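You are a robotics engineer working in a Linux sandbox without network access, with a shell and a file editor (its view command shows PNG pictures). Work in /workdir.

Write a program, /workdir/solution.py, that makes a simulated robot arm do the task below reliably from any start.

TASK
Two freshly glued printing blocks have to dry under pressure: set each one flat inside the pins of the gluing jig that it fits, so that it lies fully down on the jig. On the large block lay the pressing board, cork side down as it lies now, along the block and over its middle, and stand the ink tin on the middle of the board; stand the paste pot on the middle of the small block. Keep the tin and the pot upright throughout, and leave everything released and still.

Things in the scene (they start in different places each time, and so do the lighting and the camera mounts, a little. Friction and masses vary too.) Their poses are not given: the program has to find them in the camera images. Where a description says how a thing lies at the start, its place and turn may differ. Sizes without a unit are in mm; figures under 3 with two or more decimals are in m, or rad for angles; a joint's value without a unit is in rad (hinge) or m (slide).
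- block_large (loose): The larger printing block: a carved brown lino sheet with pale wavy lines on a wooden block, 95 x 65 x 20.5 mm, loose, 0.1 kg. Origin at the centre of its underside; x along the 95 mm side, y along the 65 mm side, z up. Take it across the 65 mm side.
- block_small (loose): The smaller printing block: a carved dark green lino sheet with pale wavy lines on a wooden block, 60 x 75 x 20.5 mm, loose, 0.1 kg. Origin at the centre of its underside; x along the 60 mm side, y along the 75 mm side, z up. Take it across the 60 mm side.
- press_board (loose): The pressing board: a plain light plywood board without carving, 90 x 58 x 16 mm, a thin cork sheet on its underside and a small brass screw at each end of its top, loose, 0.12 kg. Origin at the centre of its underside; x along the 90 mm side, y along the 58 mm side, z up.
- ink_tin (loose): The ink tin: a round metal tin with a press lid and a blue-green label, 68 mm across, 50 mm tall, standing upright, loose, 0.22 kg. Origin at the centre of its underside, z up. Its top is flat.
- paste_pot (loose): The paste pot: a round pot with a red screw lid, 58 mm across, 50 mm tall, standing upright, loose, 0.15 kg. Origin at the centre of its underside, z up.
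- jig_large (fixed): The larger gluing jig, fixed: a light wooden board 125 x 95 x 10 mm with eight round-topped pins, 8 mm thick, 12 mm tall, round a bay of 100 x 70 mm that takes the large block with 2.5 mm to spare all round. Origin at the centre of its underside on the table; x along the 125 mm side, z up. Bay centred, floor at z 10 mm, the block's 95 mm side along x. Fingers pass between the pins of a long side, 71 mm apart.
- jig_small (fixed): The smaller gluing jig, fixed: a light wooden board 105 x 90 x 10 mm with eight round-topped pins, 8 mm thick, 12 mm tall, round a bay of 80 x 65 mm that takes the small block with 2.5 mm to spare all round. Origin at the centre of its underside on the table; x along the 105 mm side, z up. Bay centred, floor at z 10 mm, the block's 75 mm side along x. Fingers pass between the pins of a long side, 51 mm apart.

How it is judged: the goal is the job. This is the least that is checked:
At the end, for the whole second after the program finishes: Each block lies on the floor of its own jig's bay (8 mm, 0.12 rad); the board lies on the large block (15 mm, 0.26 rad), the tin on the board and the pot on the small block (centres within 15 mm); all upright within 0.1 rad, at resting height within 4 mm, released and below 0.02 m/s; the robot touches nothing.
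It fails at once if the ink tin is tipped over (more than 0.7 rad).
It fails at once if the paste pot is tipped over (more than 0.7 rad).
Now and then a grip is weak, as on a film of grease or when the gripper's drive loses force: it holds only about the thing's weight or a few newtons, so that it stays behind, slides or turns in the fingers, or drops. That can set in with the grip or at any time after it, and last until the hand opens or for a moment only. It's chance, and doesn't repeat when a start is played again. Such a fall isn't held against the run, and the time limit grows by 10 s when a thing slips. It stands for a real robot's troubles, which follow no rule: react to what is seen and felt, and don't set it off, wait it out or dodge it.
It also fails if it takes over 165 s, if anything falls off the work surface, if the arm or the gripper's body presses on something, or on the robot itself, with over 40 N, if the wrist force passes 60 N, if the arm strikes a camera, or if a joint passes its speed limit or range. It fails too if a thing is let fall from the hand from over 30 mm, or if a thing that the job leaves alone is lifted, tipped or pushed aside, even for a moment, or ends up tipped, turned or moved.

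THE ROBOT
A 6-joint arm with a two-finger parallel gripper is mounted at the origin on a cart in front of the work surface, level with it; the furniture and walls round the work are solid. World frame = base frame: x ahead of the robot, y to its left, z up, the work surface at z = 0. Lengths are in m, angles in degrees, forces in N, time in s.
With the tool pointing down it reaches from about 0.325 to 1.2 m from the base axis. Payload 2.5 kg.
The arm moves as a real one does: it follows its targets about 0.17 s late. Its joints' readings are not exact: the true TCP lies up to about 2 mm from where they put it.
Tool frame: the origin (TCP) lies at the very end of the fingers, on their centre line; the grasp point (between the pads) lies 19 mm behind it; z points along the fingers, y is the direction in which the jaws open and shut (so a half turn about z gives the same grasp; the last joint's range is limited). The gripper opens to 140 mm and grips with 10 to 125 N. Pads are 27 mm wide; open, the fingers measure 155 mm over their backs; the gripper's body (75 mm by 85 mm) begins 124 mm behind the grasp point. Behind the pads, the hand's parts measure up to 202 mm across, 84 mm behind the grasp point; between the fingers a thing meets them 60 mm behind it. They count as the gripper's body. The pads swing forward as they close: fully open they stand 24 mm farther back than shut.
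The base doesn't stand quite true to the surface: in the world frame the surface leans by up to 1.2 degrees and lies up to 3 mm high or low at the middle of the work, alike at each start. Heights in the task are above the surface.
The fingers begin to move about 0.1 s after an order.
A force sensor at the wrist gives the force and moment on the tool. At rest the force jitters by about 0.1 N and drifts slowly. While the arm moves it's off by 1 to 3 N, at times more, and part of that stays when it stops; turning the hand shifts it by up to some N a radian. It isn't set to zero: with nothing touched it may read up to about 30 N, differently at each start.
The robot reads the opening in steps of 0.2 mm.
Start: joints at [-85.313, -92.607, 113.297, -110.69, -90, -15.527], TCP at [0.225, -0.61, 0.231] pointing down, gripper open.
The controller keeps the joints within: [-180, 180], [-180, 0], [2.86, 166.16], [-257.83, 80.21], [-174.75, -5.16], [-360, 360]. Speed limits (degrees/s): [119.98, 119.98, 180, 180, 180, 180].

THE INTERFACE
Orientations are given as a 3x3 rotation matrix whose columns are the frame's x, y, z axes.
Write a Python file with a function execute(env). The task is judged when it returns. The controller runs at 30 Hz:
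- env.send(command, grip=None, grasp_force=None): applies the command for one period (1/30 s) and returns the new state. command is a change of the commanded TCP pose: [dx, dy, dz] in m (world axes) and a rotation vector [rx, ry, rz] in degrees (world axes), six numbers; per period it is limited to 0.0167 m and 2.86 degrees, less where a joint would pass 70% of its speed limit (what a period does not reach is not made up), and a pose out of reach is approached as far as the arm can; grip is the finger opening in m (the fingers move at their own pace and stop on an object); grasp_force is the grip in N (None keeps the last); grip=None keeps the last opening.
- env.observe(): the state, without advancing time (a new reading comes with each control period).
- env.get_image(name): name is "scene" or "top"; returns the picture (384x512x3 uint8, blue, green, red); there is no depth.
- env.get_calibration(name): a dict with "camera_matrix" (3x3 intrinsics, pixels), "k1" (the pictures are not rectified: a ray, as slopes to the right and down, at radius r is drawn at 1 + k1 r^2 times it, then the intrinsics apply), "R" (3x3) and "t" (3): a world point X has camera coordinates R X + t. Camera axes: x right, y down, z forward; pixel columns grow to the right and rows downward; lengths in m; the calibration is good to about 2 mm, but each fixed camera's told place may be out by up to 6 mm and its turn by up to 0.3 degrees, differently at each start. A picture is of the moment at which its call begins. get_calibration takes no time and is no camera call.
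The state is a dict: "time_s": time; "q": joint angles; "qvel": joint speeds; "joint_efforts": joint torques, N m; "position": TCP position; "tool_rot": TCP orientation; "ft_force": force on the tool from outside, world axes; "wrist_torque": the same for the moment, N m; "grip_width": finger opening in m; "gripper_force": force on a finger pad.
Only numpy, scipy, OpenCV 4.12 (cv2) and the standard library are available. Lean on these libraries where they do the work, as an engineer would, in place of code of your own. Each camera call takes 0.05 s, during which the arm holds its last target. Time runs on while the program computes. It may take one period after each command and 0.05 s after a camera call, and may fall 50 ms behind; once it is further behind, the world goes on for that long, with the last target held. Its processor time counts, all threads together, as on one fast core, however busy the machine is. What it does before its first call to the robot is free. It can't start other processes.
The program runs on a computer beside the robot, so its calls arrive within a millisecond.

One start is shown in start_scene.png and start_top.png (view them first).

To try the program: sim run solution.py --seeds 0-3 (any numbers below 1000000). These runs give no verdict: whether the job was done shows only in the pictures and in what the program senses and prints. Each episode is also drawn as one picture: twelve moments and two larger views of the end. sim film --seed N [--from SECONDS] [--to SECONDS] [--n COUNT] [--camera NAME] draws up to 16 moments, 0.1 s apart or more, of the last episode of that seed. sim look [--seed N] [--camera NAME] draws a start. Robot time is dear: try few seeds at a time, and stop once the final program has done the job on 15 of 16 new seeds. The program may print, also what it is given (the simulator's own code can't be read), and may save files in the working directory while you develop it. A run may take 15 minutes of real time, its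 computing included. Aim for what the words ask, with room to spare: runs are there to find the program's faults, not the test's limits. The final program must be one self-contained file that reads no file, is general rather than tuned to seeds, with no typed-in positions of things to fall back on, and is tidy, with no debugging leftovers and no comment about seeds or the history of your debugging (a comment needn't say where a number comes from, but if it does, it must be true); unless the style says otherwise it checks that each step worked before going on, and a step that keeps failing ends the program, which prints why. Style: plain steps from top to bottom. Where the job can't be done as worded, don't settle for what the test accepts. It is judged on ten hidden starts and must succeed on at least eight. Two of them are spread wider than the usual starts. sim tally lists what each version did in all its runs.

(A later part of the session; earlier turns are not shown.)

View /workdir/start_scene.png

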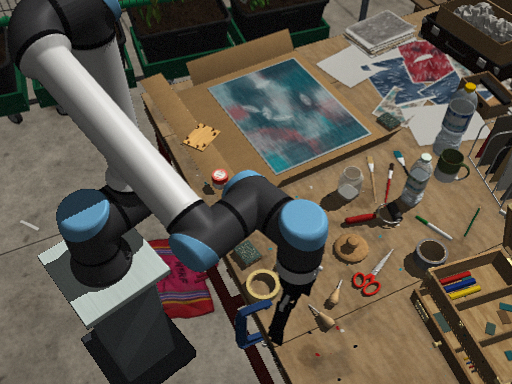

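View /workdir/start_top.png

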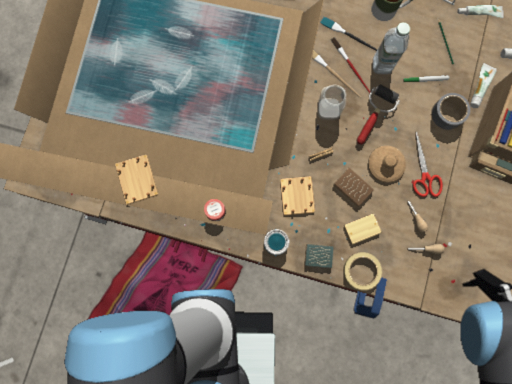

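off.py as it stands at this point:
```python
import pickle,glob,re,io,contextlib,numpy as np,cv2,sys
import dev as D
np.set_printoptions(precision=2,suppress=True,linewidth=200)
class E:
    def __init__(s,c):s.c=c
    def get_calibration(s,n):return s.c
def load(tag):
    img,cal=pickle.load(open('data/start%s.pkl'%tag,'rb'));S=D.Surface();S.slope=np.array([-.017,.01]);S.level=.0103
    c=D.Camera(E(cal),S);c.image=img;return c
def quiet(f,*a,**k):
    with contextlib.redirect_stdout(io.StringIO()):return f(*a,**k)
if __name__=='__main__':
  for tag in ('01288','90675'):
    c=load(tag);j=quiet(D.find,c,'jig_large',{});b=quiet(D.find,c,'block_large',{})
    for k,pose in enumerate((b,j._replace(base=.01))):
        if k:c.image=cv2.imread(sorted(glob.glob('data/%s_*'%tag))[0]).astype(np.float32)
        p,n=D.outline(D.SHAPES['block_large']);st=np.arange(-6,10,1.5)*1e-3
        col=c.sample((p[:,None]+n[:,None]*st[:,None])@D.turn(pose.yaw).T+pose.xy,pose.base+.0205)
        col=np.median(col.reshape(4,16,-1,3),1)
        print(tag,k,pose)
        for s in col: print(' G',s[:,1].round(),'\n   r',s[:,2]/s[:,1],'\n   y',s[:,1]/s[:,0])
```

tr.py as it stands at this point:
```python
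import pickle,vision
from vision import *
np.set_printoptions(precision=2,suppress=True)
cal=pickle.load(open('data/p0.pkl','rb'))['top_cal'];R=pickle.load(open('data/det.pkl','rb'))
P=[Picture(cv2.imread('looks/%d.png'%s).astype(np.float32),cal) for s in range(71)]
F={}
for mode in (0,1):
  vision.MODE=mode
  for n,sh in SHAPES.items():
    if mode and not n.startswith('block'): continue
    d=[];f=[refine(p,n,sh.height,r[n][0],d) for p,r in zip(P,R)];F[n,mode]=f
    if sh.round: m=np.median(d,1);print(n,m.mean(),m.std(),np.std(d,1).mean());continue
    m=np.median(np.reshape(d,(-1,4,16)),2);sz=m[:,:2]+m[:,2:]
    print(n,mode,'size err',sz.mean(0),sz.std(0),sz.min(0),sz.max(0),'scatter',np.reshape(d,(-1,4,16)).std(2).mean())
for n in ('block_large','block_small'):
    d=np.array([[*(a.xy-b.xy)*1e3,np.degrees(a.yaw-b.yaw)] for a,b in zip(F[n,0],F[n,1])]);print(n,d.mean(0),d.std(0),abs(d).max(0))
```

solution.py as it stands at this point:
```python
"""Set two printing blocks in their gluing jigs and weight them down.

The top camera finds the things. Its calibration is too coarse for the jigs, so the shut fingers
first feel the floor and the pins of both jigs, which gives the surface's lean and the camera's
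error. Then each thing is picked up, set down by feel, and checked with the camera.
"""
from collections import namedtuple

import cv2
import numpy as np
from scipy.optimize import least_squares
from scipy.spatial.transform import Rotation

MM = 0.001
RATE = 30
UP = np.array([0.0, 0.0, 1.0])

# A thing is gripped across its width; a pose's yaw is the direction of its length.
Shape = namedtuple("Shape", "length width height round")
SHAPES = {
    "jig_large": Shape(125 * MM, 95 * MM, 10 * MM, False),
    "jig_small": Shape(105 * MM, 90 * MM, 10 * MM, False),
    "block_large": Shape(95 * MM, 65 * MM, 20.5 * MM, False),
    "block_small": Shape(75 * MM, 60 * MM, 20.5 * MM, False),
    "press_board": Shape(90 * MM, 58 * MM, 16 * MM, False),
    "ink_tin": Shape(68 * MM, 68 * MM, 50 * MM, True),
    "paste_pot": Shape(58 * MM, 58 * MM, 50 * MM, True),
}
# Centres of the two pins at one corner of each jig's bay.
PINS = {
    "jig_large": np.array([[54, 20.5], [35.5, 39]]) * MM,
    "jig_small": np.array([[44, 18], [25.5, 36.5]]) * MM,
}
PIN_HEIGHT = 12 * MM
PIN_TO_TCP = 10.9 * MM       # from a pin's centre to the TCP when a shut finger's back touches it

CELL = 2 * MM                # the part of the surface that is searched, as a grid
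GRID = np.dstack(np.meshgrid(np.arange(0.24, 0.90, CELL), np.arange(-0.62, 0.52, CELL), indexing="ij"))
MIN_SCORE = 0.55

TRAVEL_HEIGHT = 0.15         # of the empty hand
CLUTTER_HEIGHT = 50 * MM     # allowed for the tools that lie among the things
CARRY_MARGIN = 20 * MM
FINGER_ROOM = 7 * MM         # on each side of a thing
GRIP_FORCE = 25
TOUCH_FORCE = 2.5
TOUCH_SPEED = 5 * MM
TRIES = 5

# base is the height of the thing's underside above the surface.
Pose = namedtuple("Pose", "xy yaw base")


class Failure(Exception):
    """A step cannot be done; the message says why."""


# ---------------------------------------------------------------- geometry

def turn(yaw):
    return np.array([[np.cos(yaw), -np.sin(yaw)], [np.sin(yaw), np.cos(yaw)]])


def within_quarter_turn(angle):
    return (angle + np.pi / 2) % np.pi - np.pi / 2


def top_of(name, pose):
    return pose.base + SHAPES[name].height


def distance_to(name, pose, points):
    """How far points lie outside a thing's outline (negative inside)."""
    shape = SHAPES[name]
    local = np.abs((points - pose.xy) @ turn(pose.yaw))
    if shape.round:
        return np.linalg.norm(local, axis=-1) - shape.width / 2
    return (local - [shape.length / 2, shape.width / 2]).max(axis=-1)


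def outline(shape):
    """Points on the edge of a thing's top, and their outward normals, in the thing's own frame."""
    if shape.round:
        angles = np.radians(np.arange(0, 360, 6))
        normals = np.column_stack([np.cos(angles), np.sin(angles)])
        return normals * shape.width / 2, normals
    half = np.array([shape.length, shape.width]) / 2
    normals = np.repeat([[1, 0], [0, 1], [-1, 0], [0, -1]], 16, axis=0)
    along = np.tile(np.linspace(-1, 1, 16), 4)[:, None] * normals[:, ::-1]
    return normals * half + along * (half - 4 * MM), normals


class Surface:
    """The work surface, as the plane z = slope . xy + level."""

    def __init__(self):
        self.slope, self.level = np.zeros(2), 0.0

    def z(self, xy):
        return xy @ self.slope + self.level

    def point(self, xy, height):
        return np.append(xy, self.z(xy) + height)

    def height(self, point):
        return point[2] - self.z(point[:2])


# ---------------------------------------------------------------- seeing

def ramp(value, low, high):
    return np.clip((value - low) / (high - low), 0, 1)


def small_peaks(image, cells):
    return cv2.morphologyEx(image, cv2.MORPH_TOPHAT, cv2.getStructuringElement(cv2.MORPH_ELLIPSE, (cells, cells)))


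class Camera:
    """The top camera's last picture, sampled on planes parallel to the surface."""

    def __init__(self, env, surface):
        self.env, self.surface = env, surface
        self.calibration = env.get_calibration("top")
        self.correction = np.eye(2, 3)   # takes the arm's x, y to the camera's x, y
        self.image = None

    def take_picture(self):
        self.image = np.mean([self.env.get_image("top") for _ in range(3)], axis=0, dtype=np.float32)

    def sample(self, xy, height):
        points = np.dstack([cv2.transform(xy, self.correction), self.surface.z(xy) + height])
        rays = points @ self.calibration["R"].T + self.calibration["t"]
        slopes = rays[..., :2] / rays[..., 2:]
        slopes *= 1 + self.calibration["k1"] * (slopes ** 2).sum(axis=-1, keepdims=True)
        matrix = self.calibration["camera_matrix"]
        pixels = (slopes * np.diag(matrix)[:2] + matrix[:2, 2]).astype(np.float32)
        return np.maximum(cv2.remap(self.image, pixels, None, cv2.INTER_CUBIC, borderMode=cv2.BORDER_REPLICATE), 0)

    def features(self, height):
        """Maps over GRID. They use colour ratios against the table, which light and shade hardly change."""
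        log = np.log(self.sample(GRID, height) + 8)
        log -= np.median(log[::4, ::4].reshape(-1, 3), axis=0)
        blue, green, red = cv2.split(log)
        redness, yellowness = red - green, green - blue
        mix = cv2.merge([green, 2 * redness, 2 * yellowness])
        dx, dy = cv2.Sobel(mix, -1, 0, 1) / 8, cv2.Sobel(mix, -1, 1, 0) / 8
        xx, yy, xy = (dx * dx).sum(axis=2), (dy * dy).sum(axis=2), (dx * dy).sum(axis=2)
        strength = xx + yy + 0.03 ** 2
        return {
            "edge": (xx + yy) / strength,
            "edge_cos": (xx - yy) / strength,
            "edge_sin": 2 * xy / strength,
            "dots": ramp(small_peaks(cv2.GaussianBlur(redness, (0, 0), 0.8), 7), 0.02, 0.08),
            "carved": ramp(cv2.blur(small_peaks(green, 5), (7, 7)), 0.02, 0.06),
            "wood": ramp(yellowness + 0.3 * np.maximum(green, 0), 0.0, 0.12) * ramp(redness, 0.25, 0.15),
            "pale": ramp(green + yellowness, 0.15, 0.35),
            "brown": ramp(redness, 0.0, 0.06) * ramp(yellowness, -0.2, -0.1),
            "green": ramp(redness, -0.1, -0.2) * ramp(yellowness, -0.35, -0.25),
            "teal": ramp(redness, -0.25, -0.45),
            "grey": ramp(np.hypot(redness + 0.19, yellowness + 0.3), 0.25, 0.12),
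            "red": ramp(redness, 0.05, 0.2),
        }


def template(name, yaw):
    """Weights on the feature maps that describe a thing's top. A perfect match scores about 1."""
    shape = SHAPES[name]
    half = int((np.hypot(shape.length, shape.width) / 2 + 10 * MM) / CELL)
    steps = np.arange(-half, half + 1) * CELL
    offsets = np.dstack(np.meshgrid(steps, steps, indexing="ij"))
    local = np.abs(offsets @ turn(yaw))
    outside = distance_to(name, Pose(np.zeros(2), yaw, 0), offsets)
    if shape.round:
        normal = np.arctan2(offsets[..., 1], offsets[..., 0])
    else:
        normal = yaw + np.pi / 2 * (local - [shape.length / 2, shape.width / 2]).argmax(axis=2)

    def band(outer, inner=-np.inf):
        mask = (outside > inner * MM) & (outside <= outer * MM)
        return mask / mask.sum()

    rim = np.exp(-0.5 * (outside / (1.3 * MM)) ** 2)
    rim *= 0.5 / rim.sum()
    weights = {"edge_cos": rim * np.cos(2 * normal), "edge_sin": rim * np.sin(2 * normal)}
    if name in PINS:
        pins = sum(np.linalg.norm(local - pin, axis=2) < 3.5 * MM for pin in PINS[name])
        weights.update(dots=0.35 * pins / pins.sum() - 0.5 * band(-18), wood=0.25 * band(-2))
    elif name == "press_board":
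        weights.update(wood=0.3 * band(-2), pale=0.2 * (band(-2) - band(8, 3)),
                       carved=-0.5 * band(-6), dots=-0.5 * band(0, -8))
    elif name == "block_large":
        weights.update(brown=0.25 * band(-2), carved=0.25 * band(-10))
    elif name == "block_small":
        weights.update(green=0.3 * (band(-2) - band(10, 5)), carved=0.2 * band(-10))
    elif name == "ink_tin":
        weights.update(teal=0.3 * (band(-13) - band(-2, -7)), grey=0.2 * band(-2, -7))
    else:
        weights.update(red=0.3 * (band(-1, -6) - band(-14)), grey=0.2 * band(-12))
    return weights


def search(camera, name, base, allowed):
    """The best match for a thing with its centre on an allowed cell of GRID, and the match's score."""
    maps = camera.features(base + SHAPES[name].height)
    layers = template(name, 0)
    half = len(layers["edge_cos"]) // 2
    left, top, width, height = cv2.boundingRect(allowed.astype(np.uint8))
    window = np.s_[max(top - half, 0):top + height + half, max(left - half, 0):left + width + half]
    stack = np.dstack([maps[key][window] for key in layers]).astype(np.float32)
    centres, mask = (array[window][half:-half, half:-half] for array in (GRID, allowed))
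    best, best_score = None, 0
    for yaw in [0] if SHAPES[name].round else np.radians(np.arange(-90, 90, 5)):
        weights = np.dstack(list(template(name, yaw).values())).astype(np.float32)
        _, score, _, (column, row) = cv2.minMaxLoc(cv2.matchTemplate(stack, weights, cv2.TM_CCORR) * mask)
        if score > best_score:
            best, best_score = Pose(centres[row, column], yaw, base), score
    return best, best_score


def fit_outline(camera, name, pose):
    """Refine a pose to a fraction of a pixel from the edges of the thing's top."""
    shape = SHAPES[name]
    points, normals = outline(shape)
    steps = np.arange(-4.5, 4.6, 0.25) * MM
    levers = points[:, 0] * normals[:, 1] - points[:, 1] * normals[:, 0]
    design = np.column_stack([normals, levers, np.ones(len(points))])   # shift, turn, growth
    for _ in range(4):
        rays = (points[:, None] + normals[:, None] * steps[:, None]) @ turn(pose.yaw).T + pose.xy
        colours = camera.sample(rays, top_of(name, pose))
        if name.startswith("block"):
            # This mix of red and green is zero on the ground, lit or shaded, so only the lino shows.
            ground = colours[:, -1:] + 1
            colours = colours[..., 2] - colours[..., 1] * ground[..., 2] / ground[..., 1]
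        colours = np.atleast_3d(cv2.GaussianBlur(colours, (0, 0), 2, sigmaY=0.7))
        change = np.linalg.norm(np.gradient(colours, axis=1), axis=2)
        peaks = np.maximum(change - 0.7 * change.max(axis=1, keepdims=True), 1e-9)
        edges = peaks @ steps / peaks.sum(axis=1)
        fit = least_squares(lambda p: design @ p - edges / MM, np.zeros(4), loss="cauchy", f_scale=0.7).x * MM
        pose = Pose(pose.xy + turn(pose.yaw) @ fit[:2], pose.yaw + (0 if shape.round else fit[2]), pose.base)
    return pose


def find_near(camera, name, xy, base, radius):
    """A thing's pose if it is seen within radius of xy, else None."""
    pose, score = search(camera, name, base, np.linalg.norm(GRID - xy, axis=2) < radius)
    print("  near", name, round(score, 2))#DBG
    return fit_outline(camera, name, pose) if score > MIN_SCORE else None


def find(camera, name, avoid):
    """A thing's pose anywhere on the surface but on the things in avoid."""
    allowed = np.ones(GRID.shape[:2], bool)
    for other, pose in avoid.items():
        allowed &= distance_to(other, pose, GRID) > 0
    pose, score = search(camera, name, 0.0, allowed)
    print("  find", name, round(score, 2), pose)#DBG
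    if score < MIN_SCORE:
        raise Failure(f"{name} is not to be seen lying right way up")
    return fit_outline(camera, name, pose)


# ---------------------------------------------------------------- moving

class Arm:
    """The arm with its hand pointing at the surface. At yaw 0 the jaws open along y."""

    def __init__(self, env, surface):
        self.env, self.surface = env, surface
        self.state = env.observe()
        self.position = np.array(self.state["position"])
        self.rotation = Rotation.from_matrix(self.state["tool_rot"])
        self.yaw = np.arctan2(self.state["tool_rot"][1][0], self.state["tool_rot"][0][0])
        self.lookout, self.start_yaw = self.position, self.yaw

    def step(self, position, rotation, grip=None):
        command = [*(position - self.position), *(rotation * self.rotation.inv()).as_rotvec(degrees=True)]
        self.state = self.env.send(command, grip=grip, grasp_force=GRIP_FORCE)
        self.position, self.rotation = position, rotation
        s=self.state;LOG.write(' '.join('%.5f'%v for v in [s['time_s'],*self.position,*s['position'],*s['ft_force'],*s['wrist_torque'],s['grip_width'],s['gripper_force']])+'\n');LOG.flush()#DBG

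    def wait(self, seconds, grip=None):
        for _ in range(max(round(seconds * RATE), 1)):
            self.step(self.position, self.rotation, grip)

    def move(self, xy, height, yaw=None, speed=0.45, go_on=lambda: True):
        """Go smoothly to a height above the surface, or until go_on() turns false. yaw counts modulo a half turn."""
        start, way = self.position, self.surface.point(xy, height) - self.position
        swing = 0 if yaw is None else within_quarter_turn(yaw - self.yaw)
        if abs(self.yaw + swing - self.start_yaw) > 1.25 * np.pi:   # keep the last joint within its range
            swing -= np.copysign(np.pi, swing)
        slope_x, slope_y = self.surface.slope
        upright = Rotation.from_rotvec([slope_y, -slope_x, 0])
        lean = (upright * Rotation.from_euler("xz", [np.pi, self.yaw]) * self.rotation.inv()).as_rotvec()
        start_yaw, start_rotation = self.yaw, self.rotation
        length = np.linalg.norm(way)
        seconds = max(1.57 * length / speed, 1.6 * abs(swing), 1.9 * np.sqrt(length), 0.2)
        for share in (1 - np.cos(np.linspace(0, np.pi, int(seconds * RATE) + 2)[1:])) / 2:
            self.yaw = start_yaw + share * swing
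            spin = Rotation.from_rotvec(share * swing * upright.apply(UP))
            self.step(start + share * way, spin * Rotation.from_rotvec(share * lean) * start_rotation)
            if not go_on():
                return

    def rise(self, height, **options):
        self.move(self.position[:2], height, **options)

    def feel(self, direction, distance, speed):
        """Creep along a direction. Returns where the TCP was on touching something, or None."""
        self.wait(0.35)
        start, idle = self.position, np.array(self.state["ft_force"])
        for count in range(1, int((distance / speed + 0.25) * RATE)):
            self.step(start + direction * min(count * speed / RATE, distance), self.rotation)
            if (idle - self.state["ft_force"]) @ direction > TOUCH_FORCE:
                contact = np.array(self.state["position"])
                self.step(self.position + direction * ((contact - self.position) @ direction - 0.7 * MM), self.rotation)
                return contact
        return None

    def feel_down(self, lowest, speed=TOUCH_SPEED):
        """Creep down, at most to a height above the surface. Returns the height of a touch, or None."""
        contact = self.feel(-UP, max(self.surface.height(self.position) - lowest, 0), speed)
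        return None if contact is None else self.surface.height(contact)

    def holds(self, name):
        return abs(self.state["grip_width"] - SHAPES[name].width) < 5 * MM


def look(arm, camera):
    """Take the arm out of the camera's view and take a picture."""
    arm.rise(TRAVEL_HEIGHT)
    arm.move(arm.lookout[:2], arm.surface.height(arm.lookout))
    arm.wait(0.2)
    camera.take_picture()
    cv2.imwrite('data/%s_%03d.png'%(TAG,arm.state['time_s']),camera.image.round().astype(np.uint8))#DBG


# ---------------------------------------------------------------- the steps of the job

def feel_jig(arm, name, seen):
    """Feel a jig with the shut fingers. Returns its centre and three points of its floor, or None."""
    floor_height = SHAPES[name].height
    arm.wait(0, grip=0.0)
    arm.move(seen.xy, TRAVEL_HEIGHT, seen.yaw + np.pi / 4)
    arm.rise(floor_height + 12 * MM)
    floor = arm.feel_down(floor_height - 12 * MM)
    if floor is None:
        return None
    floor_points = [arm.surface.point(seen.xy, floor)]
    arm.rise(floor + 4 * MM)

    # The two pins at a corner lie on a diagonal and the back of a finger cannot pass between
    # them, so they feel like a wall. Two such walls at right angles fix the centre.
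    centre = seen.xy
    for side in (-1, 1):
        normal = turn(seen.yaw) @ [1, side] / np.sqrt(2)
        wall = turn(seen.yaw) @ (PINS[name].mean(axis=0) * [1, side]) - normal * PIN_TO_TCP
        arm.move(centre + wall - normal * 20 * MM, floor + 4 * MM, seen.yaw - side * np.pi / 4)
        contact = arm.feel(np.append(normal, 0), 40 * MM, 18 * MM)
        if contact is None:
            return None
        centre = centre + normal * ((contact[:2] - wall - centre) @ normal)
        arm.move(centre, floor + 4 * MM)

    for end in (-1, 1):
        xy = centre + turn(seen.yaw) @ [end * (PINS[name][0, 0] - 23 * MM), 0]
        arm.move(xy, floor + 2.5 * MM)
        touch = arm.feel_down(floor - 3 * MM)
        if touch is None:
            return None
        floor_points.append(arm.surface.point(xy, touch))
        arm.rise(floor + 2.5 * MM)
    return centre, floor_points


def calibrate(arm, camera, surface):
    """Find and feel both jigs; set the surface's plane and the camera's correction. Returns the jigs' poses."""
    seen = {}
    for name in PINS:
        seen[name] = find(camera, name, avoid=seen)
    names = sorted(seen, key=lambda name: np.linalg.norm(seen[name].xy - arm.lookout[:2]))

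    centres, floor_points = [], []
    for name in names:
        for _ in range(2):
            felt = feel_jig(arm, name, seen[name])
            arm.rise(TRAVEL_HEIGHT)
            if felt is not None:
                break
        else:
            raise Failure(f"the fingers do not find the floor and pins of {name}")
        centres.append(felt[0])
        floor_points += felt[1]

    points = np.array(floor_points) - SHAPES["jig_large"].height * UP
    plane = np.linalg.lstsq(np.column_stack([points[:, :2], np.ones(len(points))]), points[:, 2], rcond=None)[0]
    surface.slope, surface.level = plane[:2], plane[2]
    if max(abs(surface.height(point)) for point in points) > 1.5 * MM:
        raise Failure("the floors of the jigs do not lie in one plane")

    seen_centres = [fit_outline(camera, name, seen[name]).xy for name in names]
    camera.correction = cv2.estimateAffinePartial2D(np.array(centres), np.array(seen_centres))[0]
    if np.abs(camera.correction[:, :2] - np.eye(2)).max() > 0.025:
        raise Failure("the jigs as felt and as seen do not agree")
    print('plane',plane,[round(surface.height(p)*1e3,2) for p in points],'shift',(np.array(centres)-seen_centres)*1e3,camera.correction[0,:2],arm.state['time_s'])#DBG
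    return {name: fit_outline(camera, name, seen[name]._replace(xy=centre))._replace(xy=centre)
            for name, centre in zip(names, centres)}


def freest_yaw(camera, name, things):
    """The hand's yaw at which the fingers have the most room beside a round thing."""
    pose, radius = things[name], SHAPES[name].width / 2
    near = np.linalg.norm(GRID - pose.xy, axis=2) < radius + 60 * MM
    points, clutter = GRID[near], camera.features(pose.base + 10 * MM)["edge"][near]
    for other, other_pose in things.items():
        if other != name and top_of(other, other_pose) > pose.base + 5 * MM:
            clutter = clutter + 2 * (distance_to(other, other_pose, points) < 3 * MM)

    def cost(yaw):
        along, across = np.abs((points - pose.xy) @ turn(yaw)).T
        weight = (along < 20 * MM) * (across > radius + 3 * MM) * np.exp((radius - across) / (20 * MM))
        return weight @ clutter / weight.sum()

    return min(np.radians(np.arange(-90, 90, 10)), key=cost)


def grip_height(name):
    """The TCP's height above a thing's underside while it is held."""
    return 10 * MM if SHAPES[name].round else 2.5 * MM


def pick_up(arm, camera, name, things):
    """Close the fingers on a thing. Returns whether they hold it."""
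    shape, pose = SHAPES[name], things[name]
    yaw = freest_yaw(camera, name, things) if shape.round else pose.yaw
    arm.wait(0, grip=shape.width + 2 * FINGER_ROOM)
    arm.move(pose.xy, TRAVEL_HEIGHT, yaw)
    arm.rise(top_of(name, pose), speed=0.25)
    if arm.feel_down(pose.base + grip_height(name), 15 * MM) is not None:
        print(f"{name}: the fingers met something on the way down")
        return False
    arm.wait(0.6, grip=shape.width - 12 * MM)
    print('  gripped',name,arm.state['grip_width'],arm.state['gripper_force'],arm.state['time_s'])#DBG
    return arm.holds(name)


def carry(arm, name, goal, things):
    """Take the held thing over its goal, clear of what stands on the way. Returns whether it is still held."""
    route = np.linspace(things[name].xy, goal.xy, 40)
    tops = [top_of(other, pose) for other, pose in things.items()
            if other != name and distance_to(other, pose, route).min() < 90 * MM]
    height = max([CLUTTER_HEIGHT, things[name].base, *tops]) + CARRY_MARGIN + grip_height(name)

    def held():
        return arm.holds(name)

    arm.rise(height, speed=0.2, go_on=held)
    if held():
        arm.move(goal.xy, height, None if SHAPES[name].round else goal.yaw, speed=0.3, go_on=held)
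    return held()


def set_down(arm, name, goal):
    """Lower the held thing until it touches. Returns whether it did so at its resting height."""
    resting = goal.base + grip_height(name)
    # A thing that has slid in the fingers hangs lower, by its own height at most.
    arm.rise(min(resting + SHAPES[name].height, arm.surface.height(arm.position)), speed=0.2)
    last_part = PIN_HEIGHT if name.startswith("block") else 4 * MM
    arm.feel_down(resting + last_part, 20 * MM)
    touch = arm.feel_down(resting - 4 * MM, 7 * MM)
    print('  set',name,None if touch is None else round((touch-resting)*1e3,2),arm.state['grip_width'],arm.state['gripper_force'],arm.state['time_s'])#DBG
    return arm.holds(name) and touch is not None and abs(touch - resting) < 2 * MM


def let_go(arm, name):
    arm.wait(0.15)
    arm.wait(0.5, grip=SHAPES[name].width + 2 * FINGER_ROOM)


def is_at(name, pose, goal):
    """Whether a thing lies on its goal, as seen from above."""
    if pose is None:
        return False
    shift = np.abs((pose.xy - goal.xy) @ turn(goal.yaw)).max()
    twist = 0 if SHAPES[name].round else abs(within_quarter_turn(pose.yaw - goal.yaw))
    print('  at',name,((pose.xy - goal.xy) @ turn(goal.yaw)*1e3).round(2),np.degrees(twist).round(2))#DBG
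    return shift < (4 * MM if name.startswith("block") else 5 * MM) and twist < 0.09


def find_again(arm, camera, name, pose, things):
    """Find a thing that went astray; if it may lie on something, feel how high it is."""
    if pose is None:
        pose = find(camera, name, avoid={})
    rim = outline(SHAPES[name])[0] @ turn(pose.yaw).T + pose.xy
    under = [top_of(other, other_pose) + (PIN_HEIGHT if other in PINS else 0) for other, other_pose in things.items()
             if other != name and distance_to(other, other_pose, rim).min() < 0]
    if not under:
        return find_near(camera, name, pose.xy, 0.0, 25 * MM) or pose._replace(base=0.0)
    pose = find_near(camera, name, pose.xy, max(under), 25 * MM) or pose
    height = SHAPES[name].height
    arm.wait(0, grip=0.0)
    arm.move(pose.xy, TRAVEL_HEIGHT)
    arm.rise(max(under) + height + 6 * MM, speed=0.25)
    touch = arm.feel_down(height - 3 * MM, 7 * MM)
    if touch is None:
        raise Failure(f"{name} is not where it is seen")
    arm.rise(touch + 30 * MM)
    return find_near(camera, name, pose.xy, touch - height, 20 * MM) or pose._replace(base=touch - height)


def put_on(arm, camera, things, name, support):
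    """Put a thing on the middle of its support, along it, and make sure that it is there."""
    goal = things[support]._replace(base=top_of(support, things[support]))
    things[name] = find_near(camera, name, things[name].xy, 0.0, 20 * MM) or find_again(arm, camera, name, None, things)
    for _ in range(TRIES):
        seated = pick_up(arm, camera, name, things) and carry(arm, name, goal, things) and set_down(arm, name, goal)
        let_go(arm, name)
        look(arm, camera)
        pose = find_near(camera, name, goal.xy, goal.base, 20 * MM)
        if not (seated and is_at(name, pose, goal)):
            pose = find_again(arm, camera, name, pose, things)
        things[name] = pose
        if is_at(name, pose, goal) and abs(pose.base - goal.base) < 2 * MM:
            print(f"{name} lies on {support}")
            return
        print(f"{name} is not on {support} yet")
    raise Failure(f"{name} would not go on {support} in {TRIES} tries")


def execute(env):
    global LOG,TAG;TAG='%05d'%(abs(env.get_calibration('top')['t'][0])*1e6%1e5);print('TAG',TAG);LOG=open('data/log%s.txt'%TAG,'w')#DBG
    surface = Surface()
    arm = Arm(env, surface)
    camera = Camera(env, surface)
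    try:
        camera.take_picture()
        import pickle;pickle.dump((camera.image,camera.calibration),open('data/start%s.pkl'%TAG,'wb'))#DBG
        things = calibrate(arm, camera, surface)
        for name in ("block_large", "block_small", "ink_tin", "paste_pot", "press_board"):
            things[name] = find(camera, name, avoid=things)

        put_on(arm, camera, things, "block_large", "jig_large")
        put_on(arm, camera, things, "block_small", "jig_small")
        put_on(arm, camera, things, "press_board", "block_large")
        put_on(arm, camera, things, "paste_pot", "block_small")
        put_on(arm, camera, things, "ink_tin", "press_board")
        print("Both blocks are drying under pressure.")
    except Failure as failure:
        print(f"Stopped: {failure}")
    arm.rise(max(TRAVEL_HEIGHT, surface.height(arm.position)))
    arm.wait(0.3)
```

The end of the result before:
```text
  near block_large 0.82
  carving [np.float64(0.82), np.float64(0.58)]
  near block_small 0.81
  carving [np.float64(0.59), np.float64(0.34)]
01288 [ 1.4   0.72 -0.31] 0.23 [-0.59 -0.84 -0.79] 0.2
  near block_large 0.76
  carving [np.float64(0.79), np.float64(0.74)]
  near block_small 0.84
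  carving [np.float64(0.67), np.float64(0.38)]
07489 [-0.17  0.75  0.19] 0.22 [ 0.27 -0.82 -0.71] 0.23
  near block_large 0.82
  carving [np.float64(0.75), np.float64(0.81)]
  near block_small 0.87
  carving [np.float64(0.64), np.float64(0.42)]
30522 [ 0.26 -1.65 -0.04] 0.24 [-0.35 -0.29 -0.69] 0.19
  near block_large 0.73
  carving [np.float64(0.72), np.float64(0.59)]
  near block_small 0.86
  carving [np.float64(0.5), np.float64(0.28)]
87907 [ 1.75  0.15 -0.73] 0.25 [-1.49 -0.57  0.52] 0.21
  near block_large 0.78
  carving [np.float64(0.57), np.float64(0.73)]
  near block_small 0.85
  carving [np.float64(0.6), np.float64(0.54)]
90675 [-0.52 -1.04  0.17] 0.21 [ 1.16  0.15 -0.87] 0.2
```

```bash
cd /workdir; cat > inj.py <<'E'

_carry, _set = carry, set_down
_done=set()
def carry(arm,name,goal,things):
    f=FAULTS.get(name)
    if f and name not in _done and f[0]=='drop':
        _done.add(name)
        g=goal._replace(xy=goal.xy+turn(goal.yaw)@np.array(f[1])*MM,yaw=goal.yaw+f[2])
        if _carry(arm,name,g,things):
            arm.rise(goal.base+grip_height(name)+f[3]*MM);arm.wait(.3)
        return False
    return _carry(arm,name,goal,things)
_pick=pick_up
def pick_up(arm,camera,name,things):
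    f=FAULTS.get(name)
    if f and name not in _done and f[0]=='grip':
        _done.add(name);p=things[name];things=dict(things);things[name]=p._replace(xy=p.xy+turn(p.yaw)@[f[1]*MM,0])
    return _pick(arm,camera,name,things)
E
(cat dev.py inj.py; echo "FAULTS={'block_large':('drop',(3,10),.1,15)}") > ta.py
(cat dev.py inj.py; echo "FAULTS={'block_large':('grip',4.5),'block_small':('drop',(12,0),0,15)}") > tb.py
(cat dev.py inj.py; echo "FAULTS={'press_board':('drop',(20,36),.3,8)}") > tc.py
(sim run ta.py --seeds 25 > data/oa.txt & sim run tb.py --seeds 11 > data/ob.txt & sim run tc.py --seeds 24 > data/oc.txt; wait); cat data/o[abc].txt | uniq | sed 's/ Pose.*//; s/np.float64//g'
```

```text
seed 25: ran (145.12 s, 8.13 s of it while the program computed)
  peaks (forces smoothed over 0.04 s; joint_speed as a share of its limit): {'wrist_N': 14.94, 'joint_speed': 0.5}
  printed:
    TAG 21218
      find jig_large 0.84
      find jig_small 0.82
    plane [-0.017532    0.00997596  0.01059043] [(-0.04), (0.02), (0.02), (-0.09), (0.07), (0.03)] shift [[ 4.67796589 -1.5469744 ]
     [ 7.04631625  1.32103921]] [ 0.9950235  -0.00453619] 38.3
      find block_large 0.81
      find block_small 0.78
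      find ink_tin 0.9
      find paste_pot 0.91
      find press_board 0.83
      near block_large 0.81
      carving [(1.0), (0.73)]
      gripped block_large 0.063662 26.42965078353882 47.125
      near block_large 0.78
      carving [(0.76), (0.65)]
      near block_large 0.79
      carving [(0.76), (0.64)]
      near block_large 0.79
      carving [(0.76), (0.65)]
      at block_large [3.2  6.43] 5.64 7.13
    block_large is not on jig_large yet
      gripped block_large 0.065723 24.289752222466632 62.2583
      set block_large 6.63 0.065494 25.130896617932876 65.4917
      near block_large 0.77
      carving [(0.75), (0.69)]
      near block_large 0.77
      carving [(0.74), (0.68)]
      near block_large 0.77
      carving [(0.75), (0.69)]
      at block_large [ 0.82 -1.5 ] 1.58 -0.59
    block_large lies on jig_large
      near block_small 0.77
      carving [(0.99), (0.51)]
      gripped block_small 0.058853 25.830028653144836 81.2833
      set block_small 0.25 0.058853 26.23098224401474 87.65
      near block_small 0.81
      carving [(0.59), (0.4)]
      at block_small [0.97 0.29] 0.56 0.0
    block_small lies on jig_small
      near press_board 0.82
      gripped press_board 0.056563 25.663982033729553 98.5
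      set press_board 0.44 0.056563 25.92246115207672 103.6333
      near press_board 0.73
      at press_board [-0.14 -0.92] 0.27 0.0
    press_board lies on block_large
      near paste_pot 0.92
      gripped paste_pot 0.057021 25.42586819299771 113.8583
      set paste_pot -0.07 0.057021 25.838432908058167 122.2583
      near paste_pot 0.9
      at paste_pot [0.89 0.75] 0.0 0.0
    paste_pot lies on block_small
      near ink_tin 0.9
      gripped ink_tin 0.066868 25.918021202087402 134.2333
      set ink_tin 0.35 0.066868 26.326539516448975 140.1333
      near ink_tin 0.9
      at ink_tin [ 0.82 -0.23] 0.0 0.0
    ink_tin lies on press_board
    Both blocks are drying under pressure.
seed 25 drawn, picture: /workdir/pics/film_12_25.png
1 run
seed 11: ran (150.64 s, 7.96 s of it while the program computed)
  peaks (forces smoothed over 0.04 s; joint_speed as a share of its limit): {'wrist_N': 14.84, 'joint_speed': 0.51}
  printed:
    TAG 98135
      find jig_large 0.65
      find jig_small 0.8
    plane [-0.01669126  0.0099999   0.01006157] [(-0.04), (0.03), (0.01), (-0.05), (0.03), (0.02)] shift [[ 8.42734356 -0.81951351]
     [ 8.28581044  0.302677  ]] [ 9.97856758e-01 -1.60512882e-04] 38.9
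      find block_large 0.85
      find block_small 0.9
      find ink_tin 0.93
      find paste_pot 0.9
      find press_board 0.92
      near block_large 0.85
      carving [(1.0), (0.61)]
      gripped block_large 0.063662 26.34492337703705 47.9583
    block_large touches too early; trying +3 mm along the bay
      set block_large 0.02 0.063662 26.663112938404083 55.6583
      near block_large 0.73
      carving [(0.74), (0.54)]
      at block_large [-2.06 -2.2 ] 0.15 0.0
    block_large lies on jig_large
      near block_small 0.9
      carving [(1.0), (0.61)]
      gripped block_small 0.058624 26.503616273403168 65.0917
      near block_small 0.9
      carving [(0.48), (0.54)]
      near block_small 0.89
      carving [(0.46), (0.54)]
      near block_small 0.89
      carving [(0.47), (0.54)]
      at block_small [ 8.44 -1.21] 3.51 7.34
    block_small is not on jig_small yet
      gripped block_small 0.059311 24.17284418243071 85.7833
      set block_small 7.16 0.059311 25.038588784275362 88.95
      near block_small 0.86
      carving [(0.54), (0.63)]
      near block_small 0.85
      carving [(0.54), (0.63)]
      near block_small 0.86
      carving [(0.54), (0.63)]
      at block_small [ 0.13 -1.44] 0.72 -0.62
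    block_small lies on jig_small
      near press_board 0.92
      gripped press_board 0.056563 25.585214495658875 106.9917
      set press_board -0.39 0.056563 25.893791019916534 111.7917
      near press_board 0.85
      at press_board [0.   0.52] 0.07 0.0
    press_board lies on block_large
      near paste_pot 0.91
      gripped paste_pot 0.057021 25.23902714252472 123.05
      set paste_pot 0.33 0.057021 25.785304453165736 128.0167
      near paste_pot 0.87
      at paste_pot [-0.68  0.63] 0.0 0.0
    paste_pot lies on block_small
      near ink_tin 0.93
      gripped ink_tin 0.066868 26.24809205532074 139.3917
      set ink_tin -0.41 0.066868 26.451853215694427 145.2917
      near ink_tin 0.9
      at ink_tin [0.38 0.31] 0.0 0.0
    ink_tin lies on press_board
    Both blocks are drying under pressure.
seed 11 drawn, picture: /workdir/pics/film_13_11.png
1 run
seed 24: ran (146.0 s, 8.48 s of it while the program computed)
  peaks (forces smoothed over 0.04 s; joint_speed as a share of its limit): {'wrist_N': 28.16, 'joint_speed': 0.52}
  printed:
    TAG 78840
      find jig_large 1.02
      find jig_small 0.81
    plane [-0.0171592   0.00999972  0.01036117] [(-0.05), (-0.0), (0.05), (-0.08), (0.06), (0.02)] shift [[  5.97438902 -11.00405766]
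     [  5.89015815  -8.8520365 ]] [ 9.95813256e-01 -5.69284627e-04] 38.0917
      find block_large 0.82
      find block_small 0.91
      find ink_tin 0.79
      find paste_pot 0.61
      find press_board 0.77
      near block_large 0.82
      carving [(1.0), (0.66)]
      gripped block_large 0.063662 26.604280471801758 47.3167
      set block_large 0.27 0.063662 26.87536060810089 54.0167
      near block_large 0.78
      carving [(0.7), (0.51)]
      at block_large [1.54 0.18] 0.23 0.0
    block_large lies on jig_large
      near block_small 0.92
      carving [(1.0), (0.26)]
      gripped block_small 0.058853 26.132887601852417 64.675
      set block_small 0.09 0.058853 26.535127758979797 70.3083
      near block_small 0.82
      carving [(0.46), (0.3)]
      at block_small [ 0.57 -1.12] 0.34 0.0
    block_small lies on jig_small
      near press_board 0.77
      gripped press_board 0.056563 26.23103231191635 79.0167
      near press_board 0.15
      find press_board 0.92
      near press_board 0.92
      at press_board [ 9.48 86.18] 5.25 -30.5
    press_board is not on block_large yet
    press_board: the fingers met something on the way down
      gripped press_board 0.056563 25.02942055463791 96.125
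      set press_board 4.69 0.056563 25.504308342933655 99.1583
      near press_board 0.76
      at press_board [-1.24 -0.77] 0.44 -0.59
    press_board lies on block_large
      near paste_pot 0.6
      gripped paste_pot 0.057021 25.51698625087738 117.9083
      set paste_pot -0.15 0.057021 25.712786614894867 123.1083
      near paste_pot 0.6
      at paste_pot [ 3.14 -1.8 ] 0.0 0.0
    paste_pot lies on block_small
      near ink_tin 0.79
      gripped ink_tin 0.066868 26.23427152633667 133.95
      set ink_tin 0.3 0.066868 26.49265766143799 139.4167
      near ink_tin 0.77
      at ink_tin [ 0.1  -0.19] 0.0 0.0
    ink_tin lies on press_board
    Both blocks are drying under pressure.
seed 24 drawn, picture: /workdir/pics/film_14_24.png
1 run
```

```bash
cd /workdir; python3 - <<'E'
s=open('dev.py').read()
def rep(a,b):
    global s
    assert s.count(a)==1,a
    s=s.replace(a,b)
rep('''        self.lookout, self.start_yaw = self.position, self.yaw
''','''        self.lookout, self.start_yaw = self.position, self.yaw
        self.load = None   # the name of the thing that should be in the hand
''')
rep('''    def move(self, xy, height, yaw=None, speed=0.45, go_on=lambda: True):
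        """Go smoothly to a height above the surface, or until go_on() turns false. yaw counts modulo a half turn."""
''','''    def holds(self, name):
        return abs(self.state["grip_width"] - SHAPES[name].width) < 5 * MM

    def lost_load(self):
        return self.load is not None and not self.holds(self.load)

    def move(self, xy, height, yaw=None, speed=0.45):
        """Go smoothly to a height above the surface; stop if the load is lost. yaw counts modulo a half turn."""
''')
rep('''            self.yaw = start_yaw + share * swing
''','''            if self.lost_load():
                return
            self.yaw = start_yaw + share * swing
''')
rep('''            if not go_on():
                return
''','')
rep('''    def rise(self, height, **options):
        self.move(self.position[:2], height, **options)''','''    def go_to_height(self, height, speed=0.45):
        self.move(self.position[:2], height, speed=speed)''')
rep('''            self.step(start + direction * min''','''            if self.lost_load():
                break
            self.step(start + direction * min''')
rep('''

    def holds(self, name):
        return abs(self.state["grip_width"] - SHAPES[name].width) < 5 * MM


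def look''','''


def look''')
rep('''    arm.wait(0.1)
''','''    arm.load = None
    arm.wait(0.1)
''')
rep('''    arm.rise(top_of(name, pose) + 2 * MM, speed=0.25)
''','''    tops = [top_of(other, other_pose) for other, other_pose in things.items()
            if distance_to(other, other_pose, pose.xy) < shape.width / 2 + 25 * MM]
    arm.rise(max(tops) + 2 * MM, speed=0.25)
''')
rep('''GRIP_FORCE / 2:
''','''GRIP_FORCE / 2:
            arm.load = name
''')
a=s.index("\n    def held():");b=s.index("def set_down")
s=s[:a]+'''    arm.rise(height, speed=0.2)
    arm.move(goal.xy, height, None if SHAPES[name].round else goal.yaw, speed=0.3)
    return arm.holds(name)


'''+s[b:]
rep('''    arm.rise(goal.base + SHAPES[name].height, speed=0.2)
    arm.feel_down(resting + (PIN_HEIGHT if name in BLOCKS else 4 * MM), 20 * MM)
''','''    pins = PIN_HEIGHT if name in BLOCKS else 0
    arm.rise(goal.base + pins + SHAPES[name].height, speed=0.2)
    arm.feel_down(resting + max(pins, 4 * MM), 20 * MM)
''')
rep("0.6 * PIN_HEIGHT","0.7 * PIN_HEIGHT")
rep('''        let_go(arm, name)
        look(arm''','''        if arm.lost_load():
            print(f"{name} slipped out of the fingers")
        let_go(arm, name)
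        look(arm''')
rep("ramp(redness, 0.05, 0.2)","ramp(redness, -0.02, 0.1)")
s=s.replace("arm.rise(","arm.go_to_height(")
open('dev.py','w').write(s)
E
cat > sc.py <<'E'
from off import *
from multiprocessing import Pool
cv2.setNumThreads(1)
old=pickle.load(open('data/det.pkl','rb'))
def f(s):
    c=load('90675');c.image=cv2.imread('looks/%d.png'%s).astype(np.float32);T=quiet(D.find_jigs,c);o={}
    assert all(np.linalg.norm(T[n].xy-old[s][n][0].xy)<.008 for n in T)
    for n in ("block_large", "block_small", "ink_tin", "paste_pot", "press_board"):
        al=np.ones(D.GRID.shape[:2],bool)
        for k,p in T.items(): al&=D.distance_to(k,p,D.GRID)>0
        p,a=D.search(c,n,0,al);_,b=D.search(c,n,0,al&~D.cells_near(p.xy,.05));T[n]=p;o[n]=(a,b)
    return o
R=Pool(4).map(f,range(71))
for n in R[0]:
    a=np.array([r[n] for r in R]);print(n,np.sort(a[:,0])[:3],a[:,0].argmin(),a[:,1].max().round(2),(a[:,0]-a[:,1]).min().round(2),(a[:,0]-a[:,1]).argmin())
E
OMP_NUM_THREADS=1 python3 sc.py; grep -v '#DBG' dev.py > solution.py; sed -n '/- moving/,$p' solution.py
```

```text
block_large [0.69 0.74 0.76] 33 0.55 0.19 32
block_small [0.74 0.74 0.77] 25 0.54 0.29 25
ink_tin [0.78 0.78 0.78] 5 0.49 0.38 8
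paste_pot [0.72 0.76 0.78] 24 0.52 0.35 24
press_board [0.65 0.7  0.75] 20 0.59 0.13 32
# ---------------------------------------------------------------- moving

class Arm:
    """The arm with its hand pointing at the surface. At yaw 0 the jaws open along y."""

    def __init__(self, env, surface):
        self.env, self.surface = env, surface
        self.state = env.observe()
        self.position = np.array(self.state["position"])
        self.rotation = Rotation.from_matrix(self.state["tool_rot"])
        self.yaw = np.arctan2(self.state["tool_rot"][1][0], self.state["tool_rot"][0][0])
        self.lookout, self.start_yaw = self.position, self.yaw
        self.load = None   # the name of the thing that should be in the hand

    def step(self, position, rotation, grip=None):
        command = [*(position - self.position), *(rotation * self.rotation.inv()).as_rotvec(degrees=True)]
        self.state = self.env.send(command, grip=grip, grasp_force=GRIP_FORCE)
        self.position, self.rotation = position, rotation

    def wait(self, seconds, grip=None):
        for _ in range(max(round(seconds * RATE), 1)):
            self.step(self.position, self.rotation, grip)

    def holds(self, name):
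        return abs(self.state["grip_width"] - SHAPES[name].width) < 5 * MM

    def lost_load(self):
        return self.load is not None and not self.holds(self.load)

    def move(self, xy, height, yaw=None, speed=0.45):
        """Go smoothly to a height above the surface; stop if the load is lost. yaw counts modulo a half turn."""
        start, way = self.position, self.surface.point(xy, height) - self.position
        swing = 0 if yaw is None else within_quarter_turn(yaw - self.yaw)
        if abs(self.yaw + swing - self.start_yaw) > 1.25 * np.pi:   # keep the last joint within its range
            swing -= np.copysign(np.pi, swing)
        slope_x, slope_y = self.surface.slope
        upright = Rotation.from_rotvec([slope_y, -slope_x, 0])
        lean = (upright * Rotation.from_euler("xz", [np.pi, self.yaw]) * self.rotation.inv()).as_rotvec()
        start_yaw, start_rotation = self.yaw, self.rotation
        length = np.linalg.norm(way)
        seconds = max(1.57 * length / speed, 1.6 * abs(swing), 1.9 * np.sqrt(length), 0.2)
        for share in (1 - np.cos(np.linspace(0, np.pi, int(seconds * RATE) + 2)[1:])) / 2:
            if self.lost_load():
                return
            self.yaw = start_yaw + share * swing
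            spin = Rotation.from_rotvec(share * swing * upright.apply(UP))
            self.step(start + share * way, spin * Rotation.from_rotvec(share * lean) * start_rotation)

    def go_to_height(self, height, speed=0.45):
        self.move(self.position[:2], height, speed=speed)

    def feel(self, direction, distance, speed):
        """Creep along a direction. Returns where the TCP was on touching something, or None."""
        self.wait(0.35)
        start, idle = self.position, np.array(self.state["ft_force"])
        for count in range(1, int((distance / speed + 0.25) * RATE)):
            if self.lost_load():
                break
            self.step(start + direction * min(count * speed / RATE, distance), self.rotation)
            if (idle - self.state["ft_force"]) @ direction > TOUCH_FORCE:
                contact = np.array(self.state["position"])
                self.step(self.position + direction * ((contact - self.position) @ direction - 0.7 * MM), self.rotation)
                return contact
        return None

    def feel_down(self, lowest, speed=TOUCH_SPEED):
        """Creep down, at most to a height above the surface. Returns the height of a touch, or None."""
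        contact = self.feel(-UP, max(self.surface.height(self.position) - lowest, 0), speed)
        return None if contact is None else self.surface.height(contact)


def look(arm, camera):
    """Take the arm out of the camera's view and take a picture."""
    arm.go_to_height(TRAVEL_HEIGHT)
    arm.move(arm.lookout[:2], arm.surface.height(arm.lookout))
    arm.wait(0.2)
    camera.take_picture()


# ---------------------------------------------------------------- the steps of the job

def feel_jig(arm, name, seen):
    """Feel a jig with the shut fingers. Returns its centre and three points of its floor, or None."""
    floor_height = SHAPES[name].height
    arm.wait(0, grip=0.0)
    arm.move(seen.xy, TRAVEL_HEIGHT, seen.yaw + np.pi / 4)
    arm.go_to_height(floor_height + 12 * MM)
    floor = arm.feel_down(floor_height - 12 * MM)
    if floor is None:
        return None
    floor_points = [arm.surface.point(seen.xy, floor)]
    arm.go_to_height(floor + 4 * MM)

    # The two pins at a corner lie on a diagonal and the back of a finger cannot pass between
    # them, so they feel like a wall. Two such walls at right angles fix the centre.
    centre = seen.xy
    for side in (-1, 1):
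        normal = turn(seen.yaw) @ [1, side] / np.sqrt(2)
        wall = turn(seen.yaw) @ (PINS[name].mean(axis=0) * [1, side]) - normal * PIN_TO_TCP
        arm.move(centre + wall - normal * 20 * MM, floor + 4 * MM, seen.yaw - side * np.pi / 4)
        contact = arm.feel(np.append(normal, 0), 40 * MM, 18 * MM)
        if contact is None:
            return None
        centre = centre + normal * ((contact[:2] - wall - centre) @ normal)
        arm.move(centre, floor + 4 * MM)

    for end in (-1, 1):
        xy = centre + turn(seen.yaw) @ [end * (PINS[name][0, 0] - 23 * MM), 0]
        arm.move(xy, floor + 2.5 * MM)
        touch = arm.feel_down(floor - 3 * MM)
        if touch is None:
            return None
        floor_points.append(arm.surface.point(xy, touch))
        arm.go_to_height(floor + 2.5 * MM)
    return centre, floor_points


def calibrate(arm, camera, surface):
    """Find and feel both jigs; set the surface's plane and the camera's correction. Returns the jigs' poses."""
    seen = find_jigs(camera)
    names = sorted(seen, key=lambda name: np.linalg.norm(seen[name].xy - arm.lookout[:2]))

    centres, floor_points = [], []
    for name in names:
        for _ in range(2):
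            felt = feel_jig(arm, name, seen[name])
            arm.go_to_height(TRAVEL_HEIGHT)
            if felt is not None:
                break
        else:
            raise Failure(f"the fingers do not find the floor and pins of {name}")
        centres.append(felt[0])
        floor_points += felt[1]

    points = np.array(floor_points) - SHAPES["jig_large"].height * UP
    plane = np.linalg.lstsq(np.column_stack([points[:, :2], np.ones(len(points))]), points[:, 2], rcond=None)[0]
    surface.slope, surface.level = plane[:2], plane[2]
    if max(abs(surface.height(point)) for point in points) > 1.5 * MM:
        raise Failure("the floors of the jigs do not lie in one plane")

    seen_centres = [fit_outline(camera, name, seen[name]).xy for name in names]
    camera.correction = cv2.estimateAffinePartial2D(np.array(centres), np.array(seen_centres))[0]
    if np.abs(camera.correction[:, :2] - np.eye(2)).max() > 0.025:
        raise Failure("the jigs as felt and as seen do not agree")
    return {name: fit_outline(camera, name, seen[name]._replace(xy=centre))._replace(xy=centre)
            for name, centre in zip(names, centres)}


def freest_yaw(camera, name, things):
    """The hand's yaw at which the fingers have the most room beside a round thing."""
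    pose, radius = things[name], SHAPES[name].width / 2
    near = cells_near(pose.xy, radius + 60 * MM)
    points, clutter = GRID[near], camera.features(pose.base + 10 * MM)["edge"][near]
    for other, other_pose in things.items():
        if other != name and top_of(other, other_pose) > pose.base + 5 * MM:
            clutter = clutter + 2 * (distance_to(other, other_pose, points) < 3 * MM)

    def cost(yaw):
        along, across = np.abs((points - pose.xy) @ turn(yaw)).T
        weight = (along < 20 * MM) * (across > radius + 3 * MM) * np.exp((radius - across) / (20 * MM))
        return weight @ clutter / weight.sum()

    return min(np.radians(np.arange(-90, 90, 10)), key=cost)


def grip_height(name):
    """The TCP's height above a thing's underside while it is held."""
    return 10 * MM if SHAPES[name].round else 2.5 * MM


def let_go(arm, name):
    arm.load = None
    arm.wait(0.1)
    arm.wait(0.4, grip=SHAPES[name].width + 2 * FINGER_ROOM)


def pick_up(arm, camera, name, things):
    """Close the fingers on a thing. Returns whether they hold it firmly."""
    shape, pose = SHAPES[name], things[name]
    yaw = freest_yaw(camera, name, things) if shape.round else pose.yaw
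    arm.wait(0, grip=shape.width + 2 * FINGER_ROOM)
    arm.move(pose.xy, TRAVEL_HEIGHT, yaw)
    tops = [top_of(other, other_pose) for other, other_pose in things.items()
            if distance_to(other, other_pose, pose.xy) < shape.width / 2 + 25 * MM]
    arm.go_to_height(max(tops) + 2 * MM, speed=0.25)
    touch = arm.feel_down(pose.base + grip_height(name), 15 * MM)
    if touch is not None:
        print(f"{name}: the fingers met something on the way down")
        if touch > pose.base + shape.height / 2:
            return False
        arm.go_to_height(touch + 3 * MM)   # the pads swing forward as they close
    for _ in range(3):
        arm.wait(0.6, grip=shape.width - 12 * MM)
        if not arm.holds(name):
            break
        if arm.state["gripper_force"] > GRIP_FORCE / 2:
            arm.load = name
            return True
        print(f"{name}: the grip is weak")
        let_go(arm, name)
    return False


def carry(arm, name, goal, things):
    """Take the held thing over its goal, clear of what stands on the way. Returns whether it is still held."""
    route = np.linspace(things[name].xy, goal.xy, 40)
    tops = [top_of(other, pose) for other, pose in things.items()
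            if other != name and distance_to(other, pose, route).min() < 90 * MM]
    # High enough even if the thing slides down to the fingertips.
    height = max(CARRY_HEIGHT + grip_height(name), max(tops) + SHAPES[name].height + 3 * MM)
    arm.go_to_height(height, speed=0.2)
    arm.move(goal.xy, height, None if SHAPES[name].round else goal.yaw, speed=0.3)
    return arm.holds(name)


def set_down(arm, name, goal):
    """Lower the held thing until it touches. Returns whether it did so at its resting height."""
    resting = goal.base + grip_height(name)
    pins = PIN_HEIGHT if name in BLOCKS else 0
    arm.go_to_height(goal.base + pins + SHAPES[name].height, speed=0.2)
    arm.feel_down(resting + max(pins, 4 * MM), 20 * MM)
    touch = arm.feel_down(resting - 4 * MM, 7 * MM)

    # The jaws centre a block across its width, so one that lands on the pins is off along its length.
    for shift in (3 * MM, -3 * MM, 0):
        if name not in BLOCKS or touch is None or touch < resting + 0.7 * PIN_HEIGHT:
            break
        print(f"{name} touches too early; trying {shift / MM:+.0f} mm along the bay")
        arm.go_to_height(touch + PIN_HEIGHT + MM)
        arm.move(goal.xy + turn(goal.yaw) @ [shift, 0], touch + PIN_HEIGHT + MM)
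        arm.go_to_height(touch + 4 * MM)
        touch = arm.feel_down(resting - 4 * MM, 7 * MM)
    return arm.holds(name) and touch is not None and abs(touch - resting) < 2 * MM


def is_on(name, pose, goal):
    """Whether a thing lies on its goal, at the right height."""
    if pose is None:
        return False
    twist = 0 if SHAPES[name].round else abs(within_quarter_turn(pose.yaw - goal.yaw))
    return np.linalg.norm(pose.xy - goal.xy) < 6 * MM and twist < 0.09 and abs(pose.base - goal.base) < 2 * MM


def find_again(arm, camera, name, pose, things):
    """Find a thing that may have gone astray; if it may lie on something, feel how high it is."""
    pose = pose or find(camera, name, avoid={})
    rim = outline(SHAPES[name])[0] @ turn(pose.yaw).T + pose.xy
    under = [top_of(other, other_pose) + (PIN_HEIGHT if other in PINS else 0) for other, other_pose in things.items()
             if other != name and distance_to(other, other_pose, rim).min() < 0]
    base = 0.0
    if under:
        height = SHAPES[name].height
        pose = find_near(camera, name, pose.xy, max(under)) or pose
        arm.wait(0, grip=0.0)
        arm.move(pose.xy, TRAVEL_HEIGHT)
        arm.go_to_height(max(under) + height + 10 * MM, speed=0.25)
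        touch = arm.feel_down(height - 3 * MM, 7 * MM)
        if touch is None:
            raise Failure(f"{name} is not where it is seen")
        arm.go_to_height(TRAVEL_HEIGHT)
        base = touch - height
    return find_near(camera, name, pose.xy, base) or pose._replace(base=base)


def put_on(arm, camera, things, name, support):
    """Put a thing on the middle of its support, along it, and make sure that it is there."""
    goal = things[support]._replace(base=top_of(support, things[support]))
    things[name] = find_near(camera, name, things[name].xy, 0.0) or find_again(arm, camera, name, None, things)
    for _ in range(TRIES):
        seated = pick_up(arm, camera, name, things) and carry(arm, name, goal, things) and set_down(arm, name, goal)
        if arm.lost_load():
            print(f"{name} slipped out of the fingers")
        let_go(arm, name)
        look(arm, camera)
        pose = find_near(camera, name, goal.xy, goal.base)
        if not (seated and is_on(name, pose, goal)):
            pose = find_again(arm, camera, name, pose, things)
        things[name] = pose
        if is_on(name, pose, goal):
            print(f"{name} lies on {support}")
            return
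        print(f"{name} is not on {support} yet")
    raise Failure(f"{name} would not go on {support} in {TRIES} tries")


def execute(env):
    surface = Surface()
    arm = Arm(env, surface)
    camera = Camera(env, surface)
    try:
        camera.take_picture()
        things = calibrate(arm, camera, surface)
        for name in ("block_large", "block_small", "ink_tin", "paste_pot", "press_board"):
            things[name] = find(camera, name, avoid=things)

        put_on(arm, camera, things, "block_large", "jig_large")
        put_on(arm, camera, things, "block_small", "jig_small")
        put_on(arm, camera, things, "press_board", "block_large")
        put_on(arm, camera, things, "paste_pot", "block_small")
        put_on(arm, camera, things, "ink_tin", "press_board")
        print("Both blocks are drying under pressure.")
    except Failure as failure:
        print(f"Stopped: {failure}")
    arm.go_to_height(max(TRAVEL_HEIGHT, surface.height(arm.position)))
    arm.wait(0.3)
```

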